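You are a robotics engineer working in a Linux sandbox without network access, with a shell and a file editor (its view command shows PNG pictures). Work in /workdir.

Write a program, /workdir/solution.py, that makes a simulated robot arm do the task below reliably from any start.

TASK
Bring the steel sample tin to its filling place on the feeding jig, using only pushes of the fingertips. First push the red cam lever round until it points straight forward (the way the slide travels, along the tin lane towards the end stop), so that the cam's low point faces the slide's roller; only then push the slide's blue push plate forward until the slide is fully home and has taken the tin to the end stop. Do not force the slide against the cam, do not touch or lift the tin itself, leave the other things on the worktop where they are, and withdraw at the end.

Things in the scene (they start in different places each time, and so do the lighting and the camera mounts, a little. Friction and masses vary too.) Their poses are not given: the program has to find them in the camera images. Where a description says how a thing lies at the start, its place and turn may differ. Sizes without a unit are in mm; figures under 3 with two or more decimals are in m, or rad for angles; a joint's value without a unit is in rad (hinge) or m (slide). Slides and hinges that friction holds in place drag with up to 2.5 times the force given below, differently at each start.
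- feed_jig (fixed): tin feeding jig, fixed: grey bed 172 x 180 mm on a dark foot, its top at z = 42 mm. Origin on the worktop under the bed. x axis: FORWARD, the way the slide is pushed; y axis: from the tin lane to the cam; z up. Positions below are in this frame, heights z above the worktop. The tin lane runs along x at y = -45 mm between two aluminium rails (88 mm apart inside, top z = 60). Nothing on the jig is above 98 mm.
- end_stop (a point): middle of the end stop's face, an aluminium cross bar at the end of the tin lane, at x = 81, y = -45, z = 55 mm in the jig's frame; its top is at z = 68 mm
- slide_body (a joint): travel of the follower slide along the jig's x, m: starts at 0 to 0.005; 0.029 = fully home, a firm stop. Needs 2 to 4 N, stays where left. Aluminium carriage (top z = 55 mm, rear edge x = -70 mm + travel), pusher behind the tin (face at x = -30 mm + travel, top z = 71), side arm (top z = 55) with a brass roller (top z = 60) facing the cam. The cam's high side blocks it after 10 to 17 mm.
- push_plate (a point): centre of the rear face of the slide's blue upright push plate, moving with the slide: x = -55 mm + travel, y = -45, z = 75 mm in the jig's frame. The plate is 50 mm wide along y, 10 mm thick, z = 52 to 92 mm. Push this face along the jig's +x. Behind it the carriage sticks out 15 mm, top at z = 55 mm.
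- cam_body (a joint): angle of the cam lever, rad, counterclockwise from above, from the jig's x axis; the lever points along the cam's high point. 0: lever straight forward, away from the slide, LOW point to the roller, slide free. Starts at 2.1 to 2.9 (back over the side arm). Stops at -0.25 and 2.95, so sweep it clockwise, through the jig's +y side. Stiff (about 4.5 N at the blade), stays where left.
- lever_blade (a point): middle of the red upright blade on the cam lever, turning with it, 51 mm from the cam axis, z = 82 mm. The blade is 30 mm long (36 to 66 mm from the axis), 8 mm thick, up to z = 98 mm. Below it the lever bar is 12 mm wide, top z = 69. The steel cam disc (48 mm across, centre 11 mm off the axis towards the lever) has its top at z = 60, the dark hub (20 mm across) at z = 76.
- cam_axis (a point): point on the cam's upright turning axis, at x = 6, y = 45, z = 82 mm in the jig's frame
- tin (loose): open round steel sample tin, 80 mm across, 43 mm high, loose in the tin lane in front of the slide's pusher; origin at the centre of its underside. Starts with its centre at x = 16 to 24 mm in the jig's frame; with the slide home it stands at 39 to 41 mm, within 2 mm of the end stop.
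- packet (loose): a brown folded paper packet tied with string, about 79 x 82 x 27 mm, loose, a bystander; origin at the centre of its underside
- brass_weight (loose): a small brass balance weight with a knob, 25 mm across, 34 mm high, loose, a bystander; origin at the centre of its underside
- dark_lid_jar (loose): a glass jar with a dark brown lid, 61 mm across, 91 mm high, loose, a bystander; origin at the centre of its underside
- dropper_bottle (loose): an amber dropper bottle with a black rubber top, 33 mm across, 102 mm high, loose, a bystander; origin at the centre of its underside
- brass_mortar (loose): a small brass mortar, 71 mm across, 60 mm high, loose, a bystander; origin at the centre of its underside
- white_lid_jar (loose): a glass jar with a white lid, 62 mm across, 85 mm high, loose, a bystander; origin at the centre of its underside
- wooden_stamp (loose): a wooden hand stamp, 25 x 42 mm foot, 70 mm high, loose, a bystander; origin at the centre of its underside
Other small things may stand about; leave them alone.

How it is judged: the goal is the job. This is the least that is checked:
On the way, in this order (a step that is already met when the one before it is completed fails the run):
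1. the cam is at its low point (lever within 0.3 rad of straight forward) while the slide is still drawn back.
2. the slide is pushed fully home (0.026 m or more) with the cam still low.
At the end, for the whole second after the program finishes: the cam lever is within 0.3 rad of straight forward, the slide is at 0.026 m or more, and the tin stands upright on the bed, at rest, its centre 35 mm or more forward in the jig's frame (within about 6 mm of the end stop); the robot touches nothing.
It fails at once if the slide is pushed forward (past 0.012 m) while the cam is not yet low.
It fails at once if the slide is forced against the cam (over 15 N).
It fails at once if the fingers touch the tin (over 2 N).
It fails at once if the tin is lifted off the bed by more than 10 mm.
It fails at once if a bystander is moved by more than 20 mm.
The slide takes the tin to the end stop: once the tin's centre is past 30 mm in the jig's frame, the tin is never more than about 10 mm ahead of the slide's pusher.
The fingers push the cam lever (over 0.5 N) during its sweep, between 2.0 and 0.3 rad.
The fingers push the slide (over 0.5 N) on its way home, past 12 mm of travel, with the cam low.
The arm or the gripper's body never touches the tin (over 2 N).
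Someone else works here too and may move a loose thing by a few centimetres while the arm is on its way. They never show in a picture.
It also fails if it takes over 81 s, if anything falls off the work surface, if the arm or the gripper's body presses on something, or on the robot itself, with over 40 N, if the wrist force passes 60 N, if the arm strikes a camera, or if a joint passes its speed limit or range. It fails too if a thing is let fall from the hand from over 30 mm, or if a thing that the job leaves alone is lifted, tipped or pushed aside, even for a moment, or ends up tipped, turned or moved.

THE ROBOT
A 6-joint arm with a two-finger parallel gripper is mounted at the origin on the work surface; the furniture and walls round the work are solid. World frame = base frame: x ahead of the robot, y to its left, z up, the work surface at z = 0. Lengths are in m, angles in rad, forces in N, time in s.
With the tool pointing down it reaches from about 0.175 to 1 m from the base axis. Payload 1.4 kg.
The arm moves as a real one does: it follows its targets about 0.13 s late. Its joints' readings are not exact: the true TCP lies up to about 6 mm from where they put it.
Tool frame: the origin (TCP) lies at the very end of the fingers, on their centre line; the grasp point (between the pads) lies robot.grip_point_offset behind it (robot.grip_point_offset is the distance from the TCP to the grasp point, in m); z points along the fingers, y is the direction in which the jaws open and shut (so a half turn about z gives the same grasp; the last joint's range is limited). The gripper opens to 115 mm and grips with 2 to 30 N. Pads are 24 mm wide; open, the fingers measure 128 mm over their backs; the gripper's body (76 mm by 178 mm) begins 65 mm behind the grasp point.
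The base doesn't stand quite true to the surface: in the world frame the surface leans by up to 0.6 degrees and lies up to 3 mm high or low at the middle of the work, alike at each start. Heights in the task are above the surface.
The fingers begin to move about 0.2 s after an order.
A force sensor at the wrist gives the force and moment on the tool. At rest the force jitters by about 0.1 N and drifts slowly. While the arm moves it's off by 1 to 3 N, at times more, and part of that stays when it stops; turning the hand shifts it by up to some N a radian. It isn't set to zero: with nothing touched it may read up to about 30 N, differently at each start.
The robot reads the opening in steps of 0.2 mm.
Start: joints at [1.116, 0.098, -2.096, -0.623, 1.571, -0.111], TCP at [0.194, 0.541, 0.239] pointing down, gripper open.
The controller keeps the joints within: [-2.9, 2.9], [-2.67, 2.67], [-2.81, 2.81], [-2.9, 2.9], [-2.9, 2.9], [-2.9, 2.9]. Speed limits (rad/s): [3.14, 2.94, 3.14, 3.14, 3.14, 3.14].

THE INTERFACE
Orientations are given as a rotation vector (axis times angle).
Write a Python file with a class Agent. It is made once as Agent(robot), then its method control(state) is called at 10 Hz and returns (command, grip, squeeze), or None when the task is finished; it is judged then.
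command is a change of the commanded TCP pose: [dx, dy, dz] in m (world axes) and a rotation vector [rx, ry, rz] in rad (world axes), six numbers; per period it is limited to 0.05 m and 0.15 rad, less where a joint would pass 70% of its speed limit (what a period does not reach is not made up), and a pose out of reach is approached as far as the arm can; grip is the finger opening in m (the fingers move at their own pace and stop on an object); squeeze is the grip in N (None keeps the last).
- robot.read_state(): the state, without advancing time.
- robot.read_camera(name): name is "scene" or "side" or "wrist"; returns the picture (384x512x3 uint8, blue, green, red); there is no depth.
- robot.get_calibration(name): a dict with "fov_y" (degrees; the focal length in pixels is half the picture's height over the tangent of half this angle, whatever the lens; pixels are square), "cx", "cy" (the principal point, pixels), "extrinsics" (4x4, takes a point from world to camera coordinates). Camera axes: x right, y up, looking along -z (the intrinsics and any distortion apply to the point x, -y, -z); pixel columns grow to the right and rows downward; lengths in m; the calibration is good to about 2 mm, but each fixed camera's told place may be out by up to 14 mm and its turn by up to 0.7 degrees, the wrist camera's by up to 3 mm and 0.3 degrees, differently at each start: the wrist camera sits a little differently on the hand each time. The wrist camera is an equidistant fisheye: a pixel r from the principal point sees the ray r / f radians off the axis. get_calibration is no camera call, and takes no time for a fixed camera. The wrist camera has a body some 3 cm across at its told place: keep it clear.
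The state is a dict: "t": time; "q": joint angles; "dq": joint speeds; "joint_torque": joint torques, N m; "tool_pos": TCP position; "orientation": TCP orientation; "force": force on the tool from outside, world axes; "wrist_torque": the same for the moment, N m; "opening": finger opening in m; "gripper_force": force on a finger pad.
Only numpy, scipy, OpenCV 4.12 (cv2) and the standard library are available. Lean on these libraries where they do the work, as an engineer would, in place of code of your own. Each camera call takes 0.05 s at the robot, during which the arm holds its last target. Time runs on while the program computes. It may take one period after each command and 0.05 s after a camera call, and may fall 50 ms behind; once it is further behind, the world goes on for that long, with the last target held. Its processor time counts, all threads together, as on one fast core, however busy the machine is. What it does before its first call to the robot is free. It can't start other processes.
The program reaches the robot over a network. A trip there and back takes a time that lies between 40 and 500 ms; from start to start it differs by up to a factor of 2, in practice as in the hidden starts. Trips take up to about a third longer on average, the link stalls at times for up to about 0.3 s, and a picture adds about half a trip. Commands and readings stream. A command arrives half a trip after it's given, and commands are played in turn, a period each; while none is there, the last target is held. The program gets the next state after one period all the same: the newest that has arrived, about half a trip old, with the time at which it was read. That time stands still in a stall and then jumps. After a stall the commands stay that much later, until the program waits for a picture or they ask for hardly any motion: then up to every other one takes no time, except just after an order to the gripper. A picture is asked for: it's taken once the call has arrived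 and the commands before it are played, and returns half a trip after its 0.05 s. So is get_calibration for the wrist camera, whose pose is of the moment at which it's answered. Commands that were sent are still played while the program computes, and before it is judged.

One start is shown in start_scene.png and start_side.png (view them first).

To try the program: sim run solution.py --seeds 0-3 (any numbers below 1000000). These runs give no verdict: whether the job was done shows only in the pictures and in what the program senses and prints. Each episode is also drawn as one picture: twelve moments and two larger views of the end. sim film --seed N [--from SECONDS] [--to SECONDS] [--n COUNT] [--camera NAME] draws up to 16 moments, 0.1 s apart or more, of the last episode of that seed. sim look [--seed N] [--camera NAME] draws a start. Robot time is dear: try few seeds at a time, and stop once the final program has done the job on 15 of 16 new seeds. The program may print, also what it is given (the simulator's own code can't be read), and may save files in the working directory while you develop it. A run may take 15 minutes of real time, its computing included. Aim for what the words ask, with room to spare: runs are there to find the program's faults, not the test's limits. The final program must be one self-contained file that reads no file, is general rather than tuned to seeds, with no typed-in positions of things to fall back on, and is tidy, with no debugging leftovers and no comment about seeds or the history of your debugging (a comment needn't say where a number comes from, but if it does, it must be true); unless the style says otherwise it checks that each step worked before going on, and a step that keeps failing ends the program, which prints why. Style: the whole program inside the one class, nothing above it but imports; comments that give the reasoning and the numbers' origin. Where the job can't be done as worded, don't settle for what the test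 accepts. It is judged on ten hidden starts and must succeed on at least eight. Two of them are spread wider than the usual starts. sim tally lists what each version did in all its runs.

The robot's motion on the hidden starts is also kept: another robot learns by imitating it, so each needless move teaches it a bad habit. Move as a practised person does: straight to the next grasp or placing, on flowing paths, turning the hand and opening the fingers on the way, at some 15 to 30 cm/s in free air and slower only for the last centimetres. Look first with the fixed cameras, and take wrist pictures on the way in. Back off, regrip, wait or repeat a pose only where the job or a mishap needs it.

View /workdir/start_scene.png

View /workdir/start_side.png

```bash
cd /workdir; ls -la; sim --help; sim run --help; sim look --help; sim film --help; nproc; python3 -c "import cv2,scipy,sys;print(cv2.__version__,scipy.__version__,sys.version)"
```

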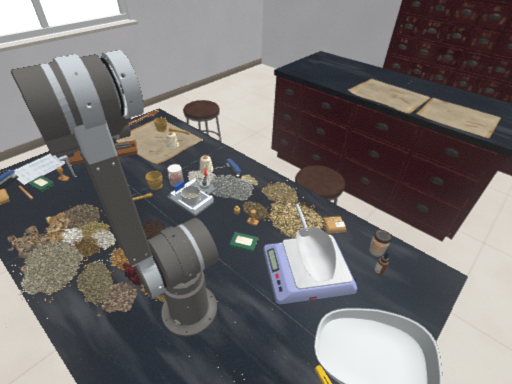

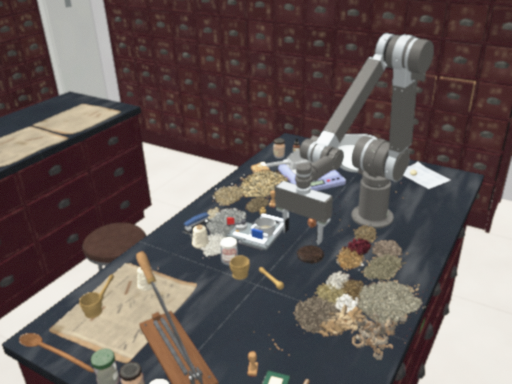

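```text
total 596
drwxr-xr-x  3 agent agent   4096 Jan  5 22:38 .
drwxr-xr-x 23 root  root    4096 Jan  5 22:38 ..
drwxr-xr-x  2 agent agent   4096 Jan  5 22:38 pics
-rw-r--r--  1 agent agent 304811 Jan  1  1970 start_scene.png
-rw-r--r--  1 agent agent 287705 Jan  1  1970 start_side.png
usage: sim [-h] {run,look,film,tally} ...

positional arguments:
  {run,look,film,tally}

options:
  -h, --help            show this help message and exit
usage: sim run [-h] [--seeds SEEDS] [--film] program

positional arguments:
  program

options:
  -h, --help     show this help message and exit
  --seeds SEEDS
  --film
usage: sim look [-h] [--seed SEED] [--camera CAMERA]

options:
  -h, --help       show this help message and exit
  --seed SEED
  --camera CAMERA
usage: sim film [-h] [--seed SEED] [--from START] [--to STOP] [--n N]
                [--camera CAMERA]

options:
  -h, --help       show this help message and exit
  --seed SEED
  --from START
  --to STOP
  --n N
  --camera CAMERA
4
4.12.0 1.16.1 3.13.15 (main, Aug  5 2026, 12:25:43) [GCC 15.3.0]
```

```bash
cd /workdir; for s in 0 1 2 3; do sim look --seed $s; done; sim look --seed 0 --camera wrist; ls pics
```

```text
picture: /workdir/pics/look_1.png
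picture: /workdir/pics/look_2.png
picture: /workdir/pics/look_3.png
picture: /workdir/pics/look_4.png
picture: /workdir/pics/look_5.png
look_1.png
look_2.png
look_3.png
look_4.png
look_5.png
```

View /workdir/pics/look_1.png

View /workdir/pics/look_2.png

View /workdir/pics/look_5.png

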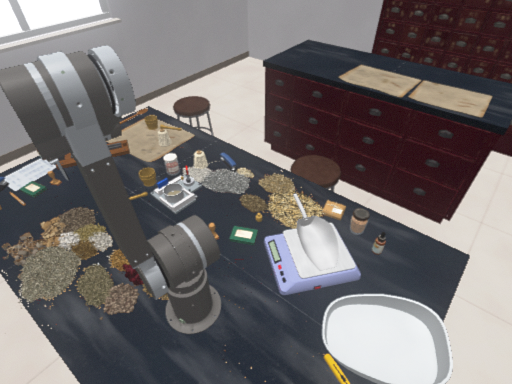

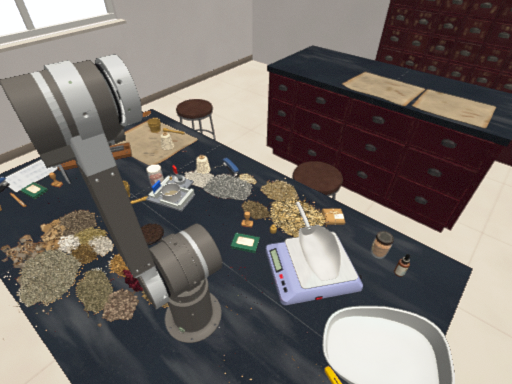

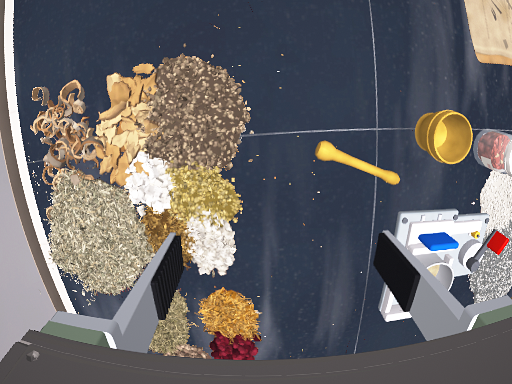

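```bash
cd /workdir; mkdir -p data; cat > probe.py <<'E'
import numpy as np, cv2, pickle, os, time
class Agent:
    def __init__(s, robot):
        s.r=robot
    def control(s, st):
        d={'st':st}
        for n in ('scene','side','wrist'):
            d[n]=s.r.read_camera(n); d[n+'_cal']=s.r.get_calibration(n)
            print(n, s.r.read_state()['t'])
        k=len([f for f in os.listdir('/workdir/data') if f.startswith('p')])
        pickle.dump(d,open(f'/workdir/data/p{k}_{int(time.time()*1000)%100000}.pkl','wb'))
        np.set_printoptions(precision=4,suppress=True)
        print(st, s.r.grip_point_offset, [d[n+'_cal'] for n in ('scene','side','wrist')], dir(s.r))
        return None
E
sim run probe.py --seeds 0-0; ls data; sim tally
```

```text
seed 0: ran (2.13 s)
  peaks (forces smoothed over 0.04 s; joint_speed as a share of its limit): {'wrist_N': 0.04, 'joint_speed': 0.0}
  printed:
    scene 0.1667
    side 0.3833
    wrist 0.775
    {'t': 0.0, 'q': array([ 1.1156,  0.0979, -2.0957, -0.6224,  1.5708, -0.1114]), 'dq': array([ 0.0008, -0.0001, -0.0015,  0.0009, -0.0014, -0.0006]), 'joint_torque': array([ -0.1008, -20.9993,  15.2334,  -2.2898,  -0.0063,   0.0045]), 'tool_pos': array([0.1938, 0.5413, 0.2384]), 'orientation': array([ 2.5685,  1.8086, -0.0006]), 'force': array([ 2.9377,  5.3855, -9.0041]), 'wrist_torque': array([ 0.1358, -0.1733, -0.0584]), 'gripper_force': 0.0, 'opening': 0.115083} 0.0115 [{'fov_y': 62.36024798735661, 'cx': 250.2495984048513, 'cy': 198.36309255109725, 'extrinsics': array([[ 0.4144, -0.9096, -0.0313, -0.1763],
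           [ 0.6347,  0.2642,  0.7262, -0.3425],
           [-0.6523, -0.3208,  0.6868, -1.0028],
           [ 0.    ,  0.    ,  0.    ,  1.    ]])}, {'fov_y': 41.007872128350776, 'cx': 264.0363736017816, 'cy': 192.95347921349497, 'extrinsics': array([[-0.9637, -0.2671, -0.0014,  0.4392],
           [ 0.1334, -0.4858,  0.8638, -0.1074],
           [-0.2315,  0.8323,  0.5038, -2.1653],
           [ 0.    ,  0.    ,  0.    ,  1.    ]])}, {'fov_y': 65.70646984690485, 'cx': 254.16742970215088, 'cy': 190.33435547611995, 'extrinsics': array([[ 0.9417, -0.3365,  0.0008,  0.0143],
           [ 0.3207,  0.8968, -0.3049, -0.508 ],
           [ 0.1019,  0.2874,  0.9524, -0.5705],
           [ 0.    ,  0.    ,  0.    ,  1.    ]])}] ['IKError', '__class__', '__delattr__', '__dict__', '__dir__', '__doc__', '__eq__', '__format__', '__ge__', '__getattribute__', '__getstate__', '__gt__', '__hash__', '__init__', '__init_subclass__', '__le__', '__lt__', '__module__', '__ne__', '__new__', '__reduce__', '__reduce_ex__', '__repr__', '__setattr__', '__sizeof__', '__str__', '__subclasshook__', '__weakref__', 'get_calibration', 'grip_point_offset', 'read_camera', 'read_state']
1 run
p0_91171.pkl
version 1, probe.py: 1 runs, on seeds 0; peak wrist force 0 N, highest fall 0 mm, largest shift of a thing to be left alone 0 mm
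The program as it stands hasn't run.
```

```bash
cd /workdir; mkdir -p looks; for s in $(seq 0 15); do for c in scene side wrist; do f=$(sim look --seed $s --camera $c | awk '{print $2}'); mv $f looks/${c}_$s.png; done; done
python3 - <<'E'
import cv2,numpy as np
for c,(x0,y0,w,h) in dict(scene=(110,130,160,120),side=(170,170,160,120)).items():
    t=[cv2.resize(cv2.imread(f'looks/{c}_{s}.png')[y0:y0+h,x0:x0+w],None,fx=3,fy=3,interpolation=cv2.INTER_CUBIC) for s in range(16)]
    cv2.imwrite(f'm_{c}.png',np.vstack([np.hstack(t[i*4:i*4+4]) for i in range(4)]))
t=[cv2.imread(f'looks/wrist_{s}.png') for s in range(16)]
cv2.imwrite(f'm_wrist.png',np.vstack([np.hstack(t[i*4:i*4+4]) for i in range(4)]))
E
```

View /workdir/m_scene.png

View /workdir/m_side.png

View /workdir/m_wrist.png

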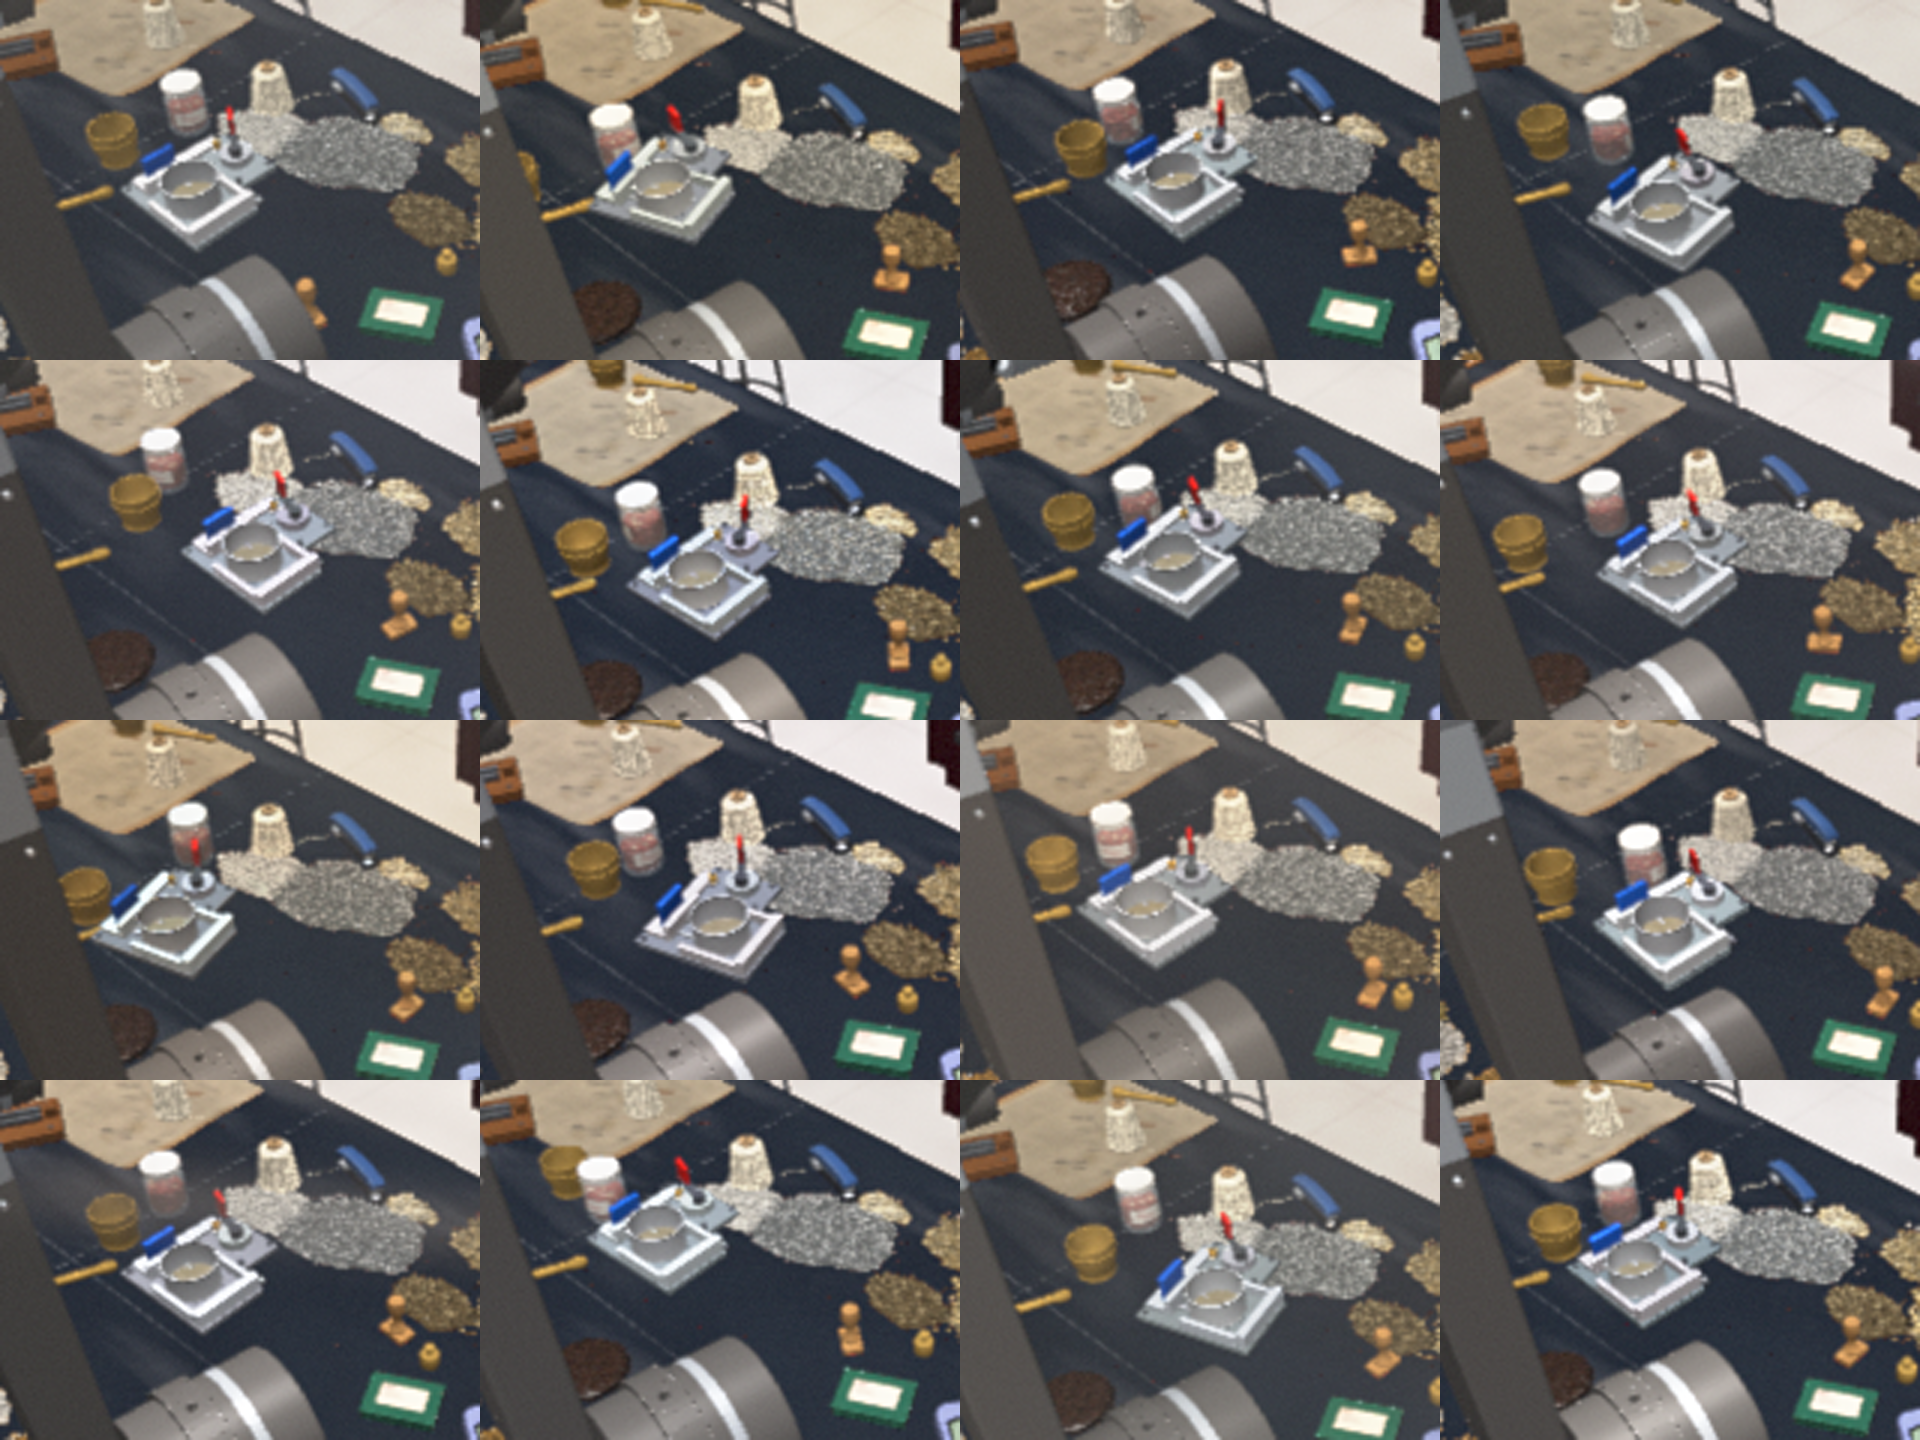

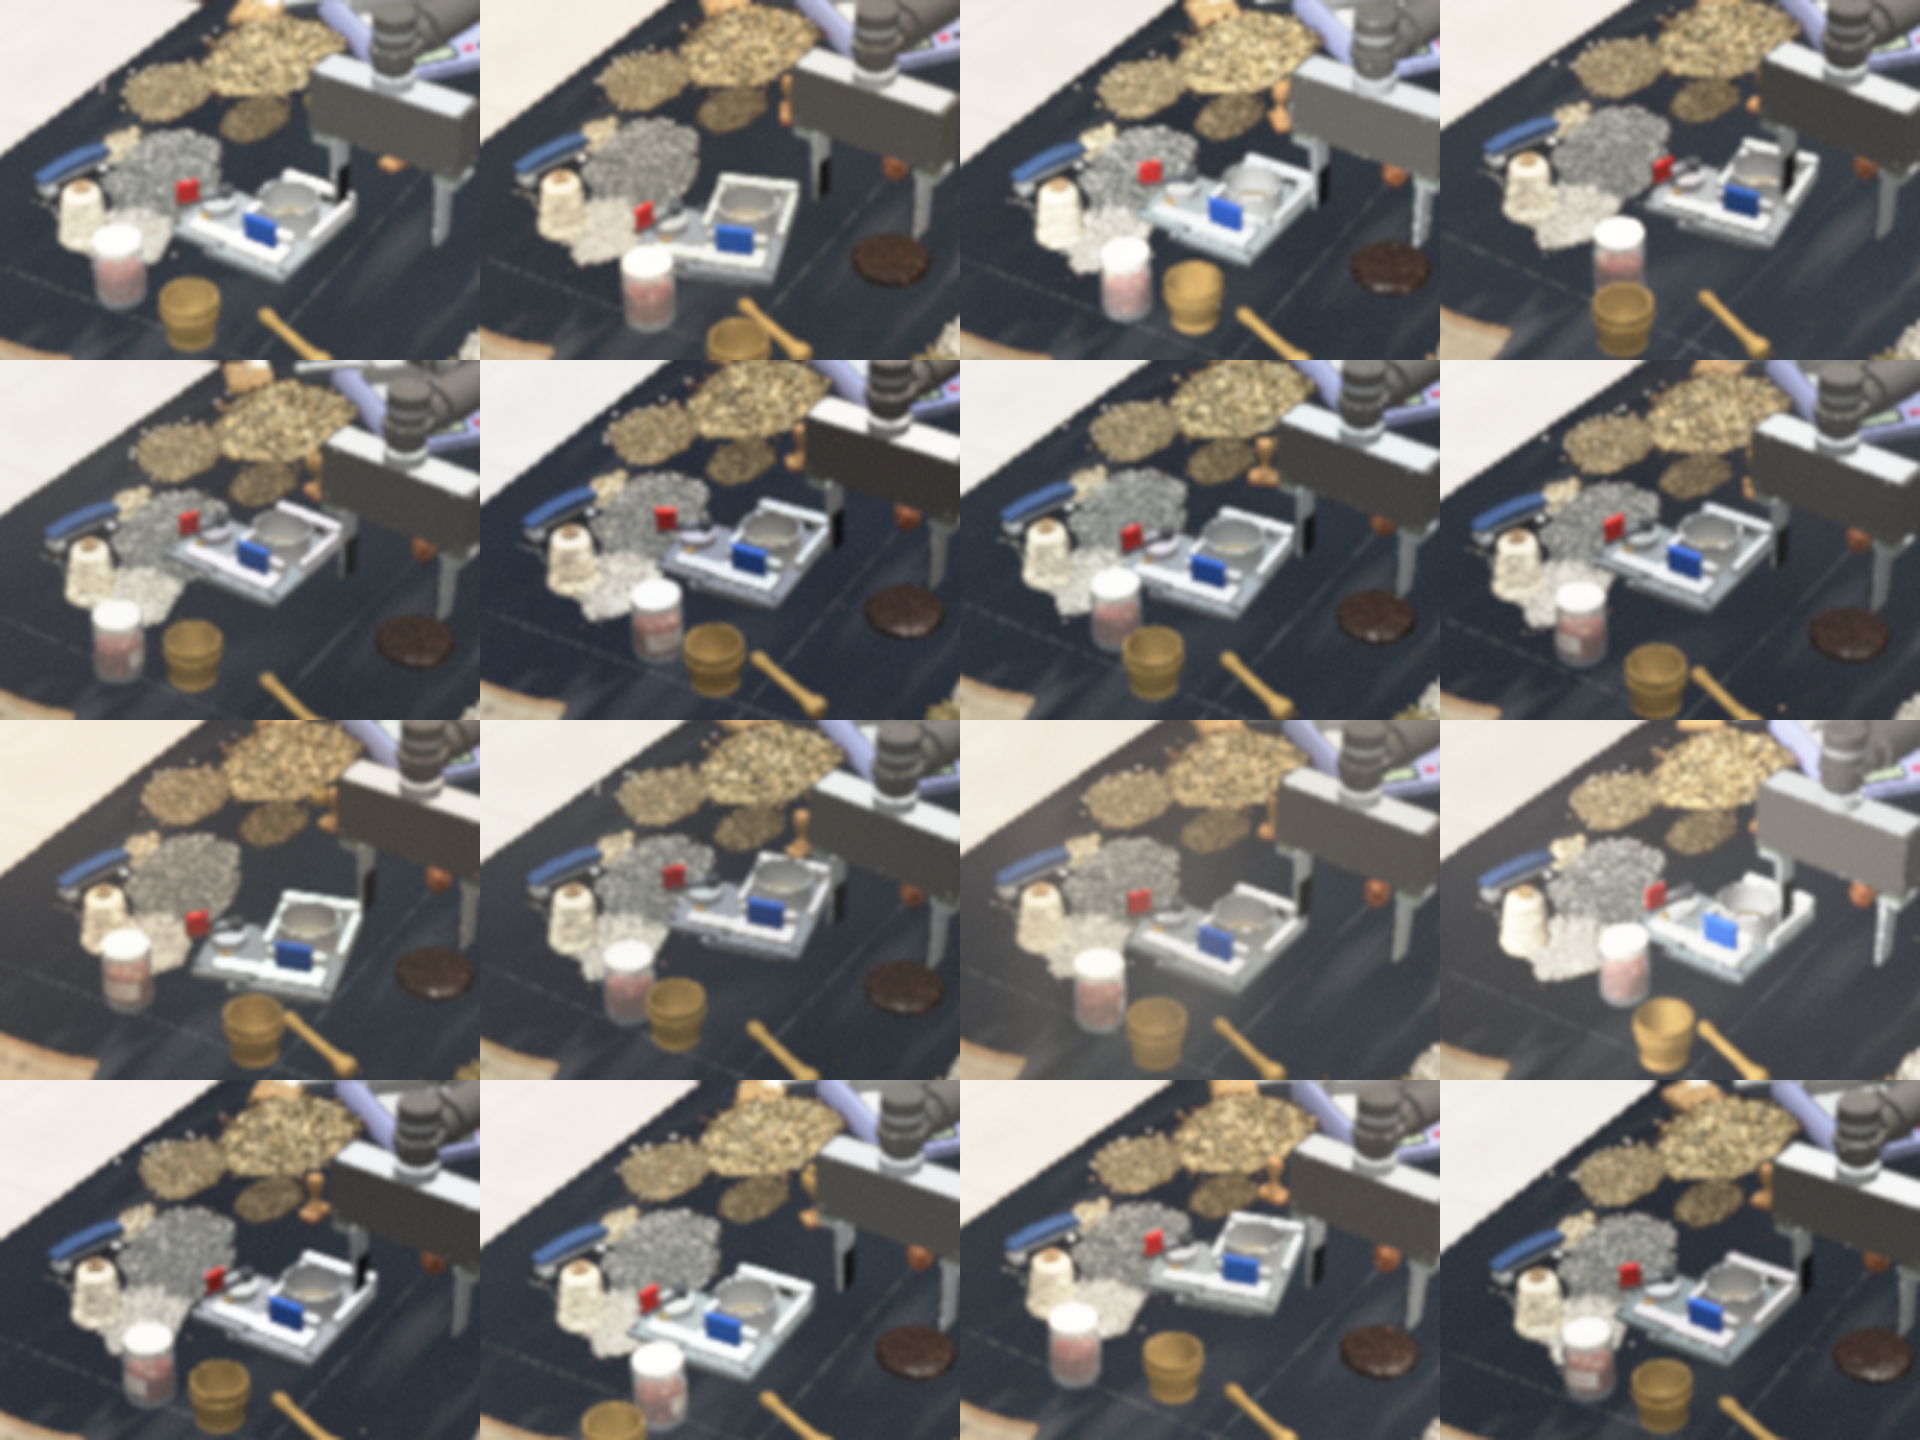

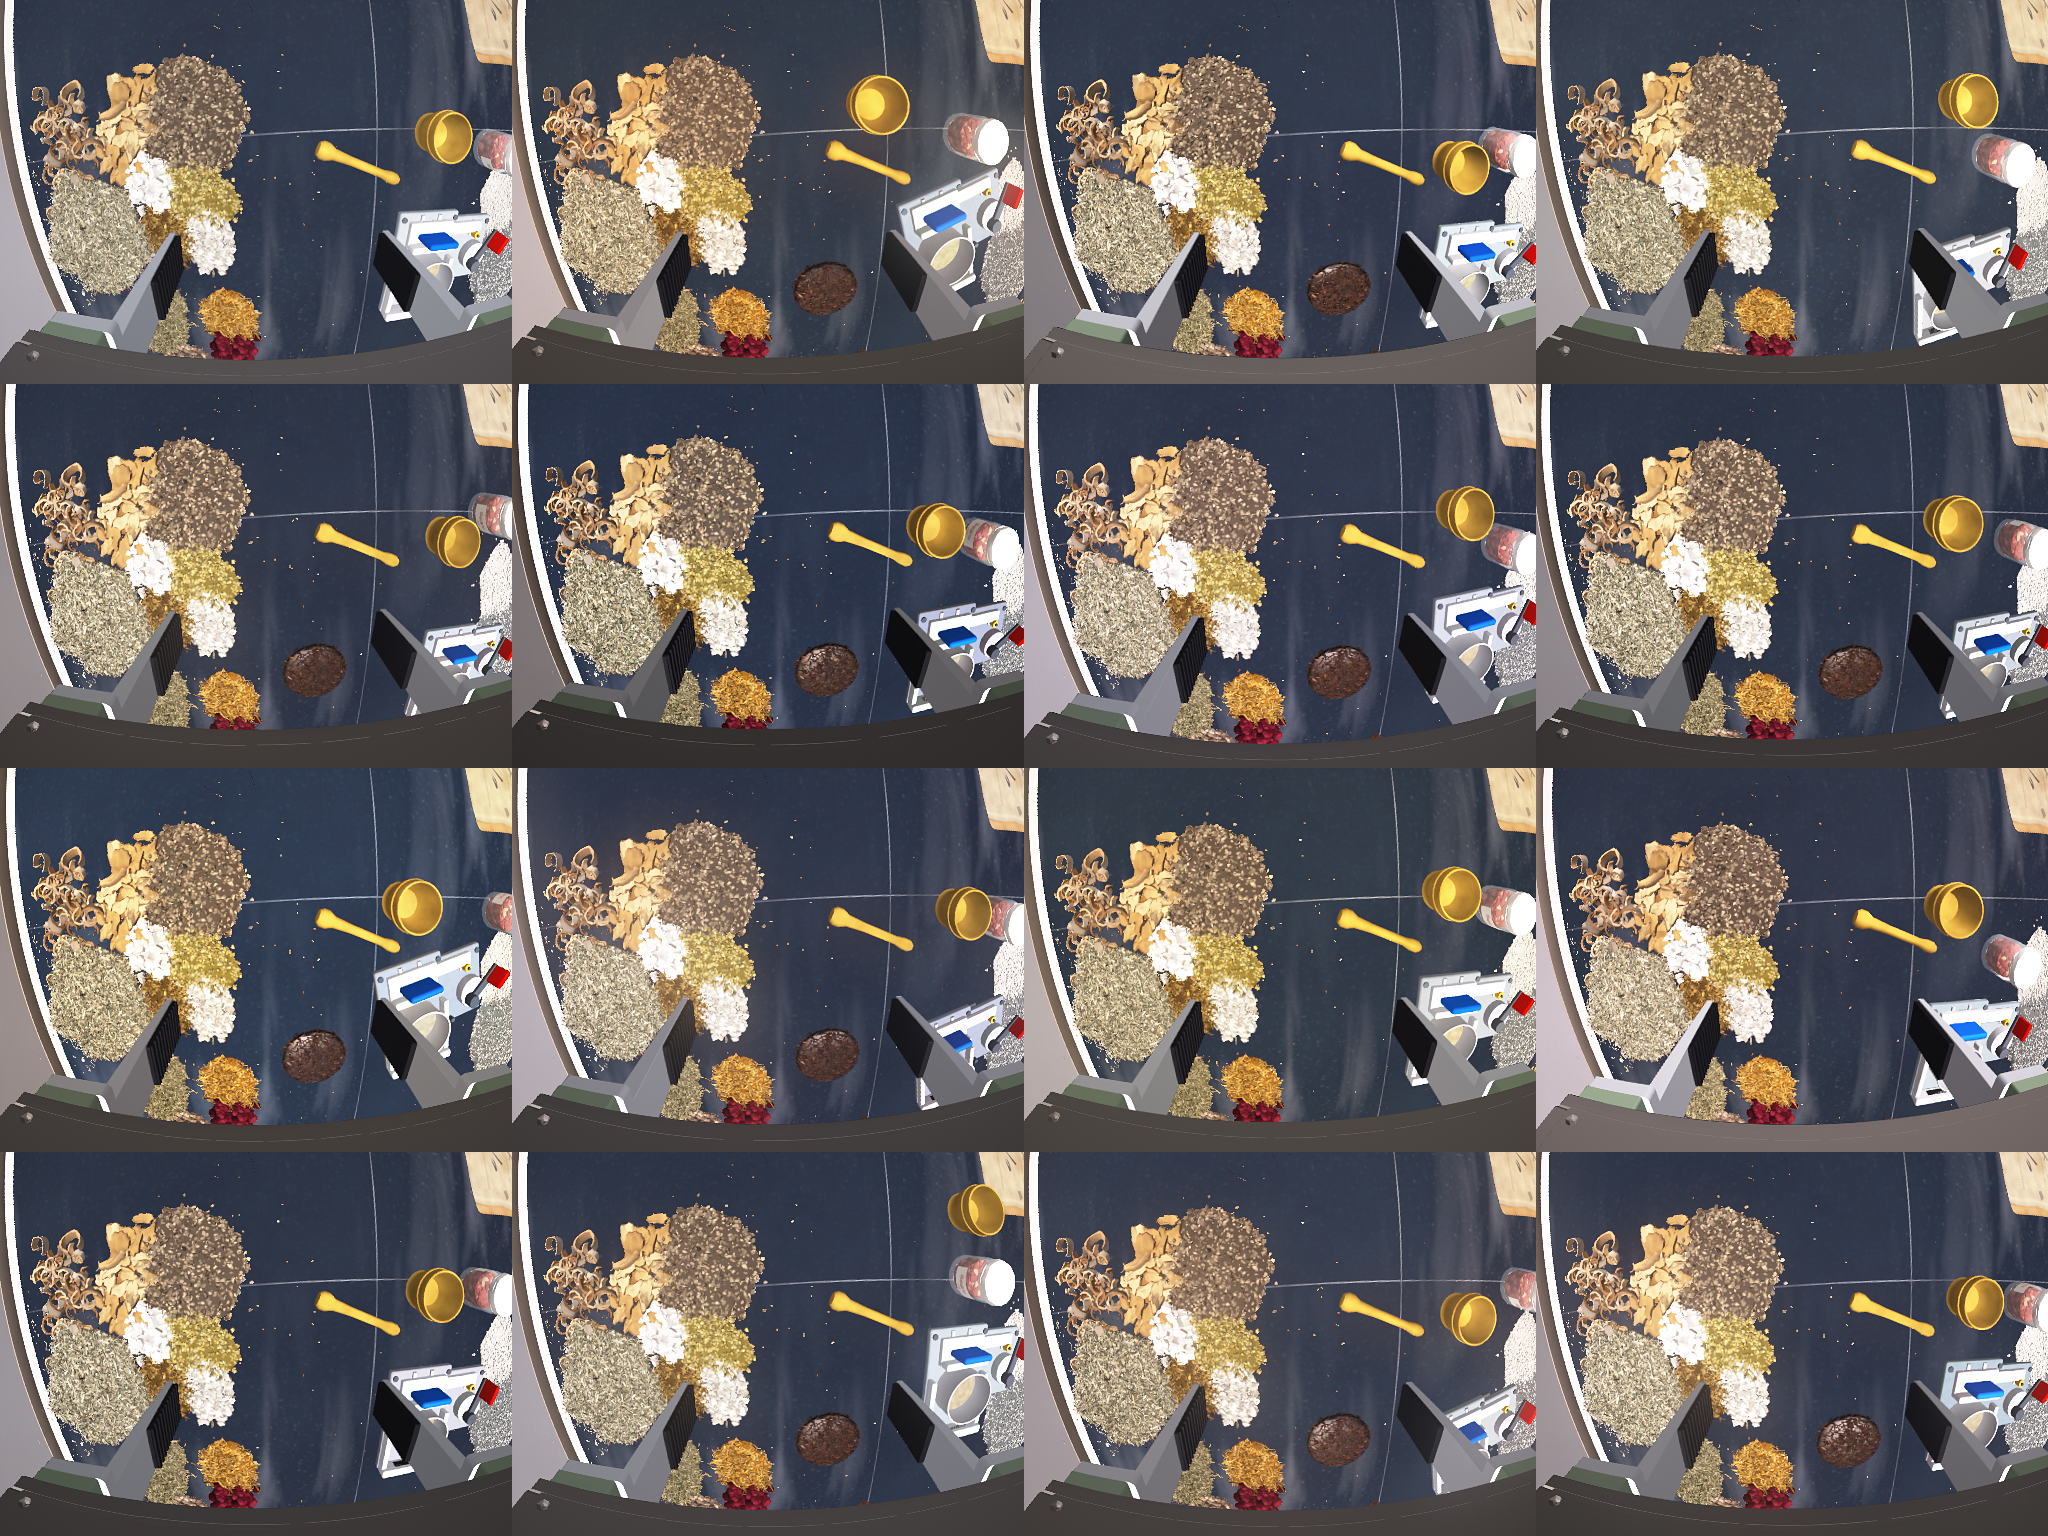

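```bash
cd /workdir; cat > t1.py <<'E'
import cv2,numpy as np,pickle,glob
d=pickle.load(open(glob.glob('data/p0*')[0],'rb'))
def plane(cal,uv,z):
    f=192/np.tan(np.radians(cal['fov_y'])/2); T=np.linalg.inv(cal['extrinsics'])
    r=T[:3,:3]@[(uv[0]-cal['cx'])/f,-(uv[1]-cal['cy'])/f,-1]; s=(z-T[2,3])/r[2]
    return T[:3,3]+s*r, s/f
for s in (0,1,8,10,11,13):
  for c in ('scene','side'):
    im=cv2.imread(f'looks/{c}_{s}.png').astype(np.float32); b,g,r=cv2.split(im)
    for n,m in (('blue',b-(g+r)/2-abs(g-r)*0),('red',r-np.maximum(g,b)-abs(g-b))):
        k,l,st,ce=cv2.connectedComponentsWithStats((m>50).astype(np.uint8))
        o=[]
        for i in range(1,k):
            if st[i,4]<4: continue
            p,px=plane(d[c+'_cal'],ce[i],.08)
            if px>0 and np.hypot(*p[:2])<1.05:o.append((np.round(p[:2],3).tolist(),int(st[i,4]*px*px*1e6),int(m[l==i].max())))
        print(s,c,n,o)
E
python3 t1.py
```

```text
0 scene blue [([0.647, 0.206], 962, 62), ([0.392, 0.387], 1121, 139), ([0.25, -0.147], 112, 54), ([0.244, -0.192], 54, 53), ([0.208, -0.179], 73, 52), ([0.167, -0.234], 47, 52), ([0.135, -0.26], 45, 51)]
0 scene red [([0.513, 0.345], 289, 174), ([0.195, -0.209], 90, 155), ([0.169, -0.338], 71, 85)]
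0 side blue [([0.651, 0.344], 885, 64), ([0.369, 0.417], 1172, 120)]
0 side red [([0.48, 0.364], 793, 135)]
1 scene blue [([0.614, 0.174], 939, 65), ([0.366, 0.4], 961, 149)]
1 scene red [([0.488, 0.391], 615, 199), ([-0.02, 0.211], 39, 56), ([0.164, -0.225], 115, 170), ([0.138, -0.353], 101, 141)]
1 side blue [([0.667, 0.331], 472, 56), ([0.37, 0.438], 1331, 114)]
1 side red [([0.491, 0.421], 689, 145)]
8 scene blue [([0.591, 0.178], 902, 69), ([0.343, 0.41], 455, 135), ([0.182, -0.248], 5950, 57), ([0.206, -0.163], 94, 54), ([0.168, -0.192], 167, 53), ([0.172, -0.205], 39, 54), ([0.131, -0.218], 110, 52)]
8 scene red [([0.467, 0.378], 374, 171), ([-0.02, 0.214], 100, 58), ([0.162, -0.214], 86, 152), ([-0.021, 0.179], 39, 61), ([0.138, -0.339], 51, 99)]
8 side blue [([0.331, 0.405], 487, 89)]
8 side red [([0.461, 0.383], 652, 130)]
10 scene blue [([0.615, 0.178], 471, 61), ([0.392, 0.391], 1158, 136)]
10 scene red [([0.507, 0.343], 383, 166), ([-0.004, 0.235], 103, 55), ([0.175, -0.209], 108, 157), ([-0.007, 0.201], 40, 60), ([0.146, -0.337], 86, 135)]
10 side blue [([0.379, 0.398], 564, 76)]
10 side red [([0.498, 0.344], 637, 100)]
11 scene blue [([0.633, 0.165], 992, 71), ([0.381, 0.324], 1192, 156), ([0.217, -0.18], 306, 55), ([0.167, -0.237], 38, 51), ([0.244, -0.437], 55, 52), ([0.214, -0.394], 36, 51), ([0.223, -0.407], 46, 52), ([0.232, -0.421], 46, 52), ([0.158, -0.31], 35, 51)]
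11 scene red [([0.479, 0.284], 308, 157), ([0.178, -0.226], 87, 168), ([0.147, -0.35], 94, 123)]
11 side blue [([0.674, 0.339], 166, 56), ([0.356, 0.376], 1375, 124)]
11 side red [([0.07, -1.012], 1080, 53), ([-0.027, -0.974], 651, 54), ([0.014, -0.775], 145, 52), ([-0.008, -0.795], 117, 52), ([0.034, -0.761], 203, 52), ([-0.003, -0.733], 141, 52), ([0.457, 0.322], 716, 105), ([0.006, 0.383], 49, 53)]
13 scene blue [([0.651, 0.21], 1317, 78), ([0.444, 0.449], 1194, 157), ([0.199, -0.267], 11783, 58)]
13 scene red [([0.55, 0.419], 556, 205), ([0.182, -0.203], 99, 169), ([0.154, -0.333], 105, 134)]
13 side blue [([0.628, 0.338], 945, 65), ([0.378, 0.458], 1208, 121)]
13 side red [([0.483, 0.424], 632, 146)]
```

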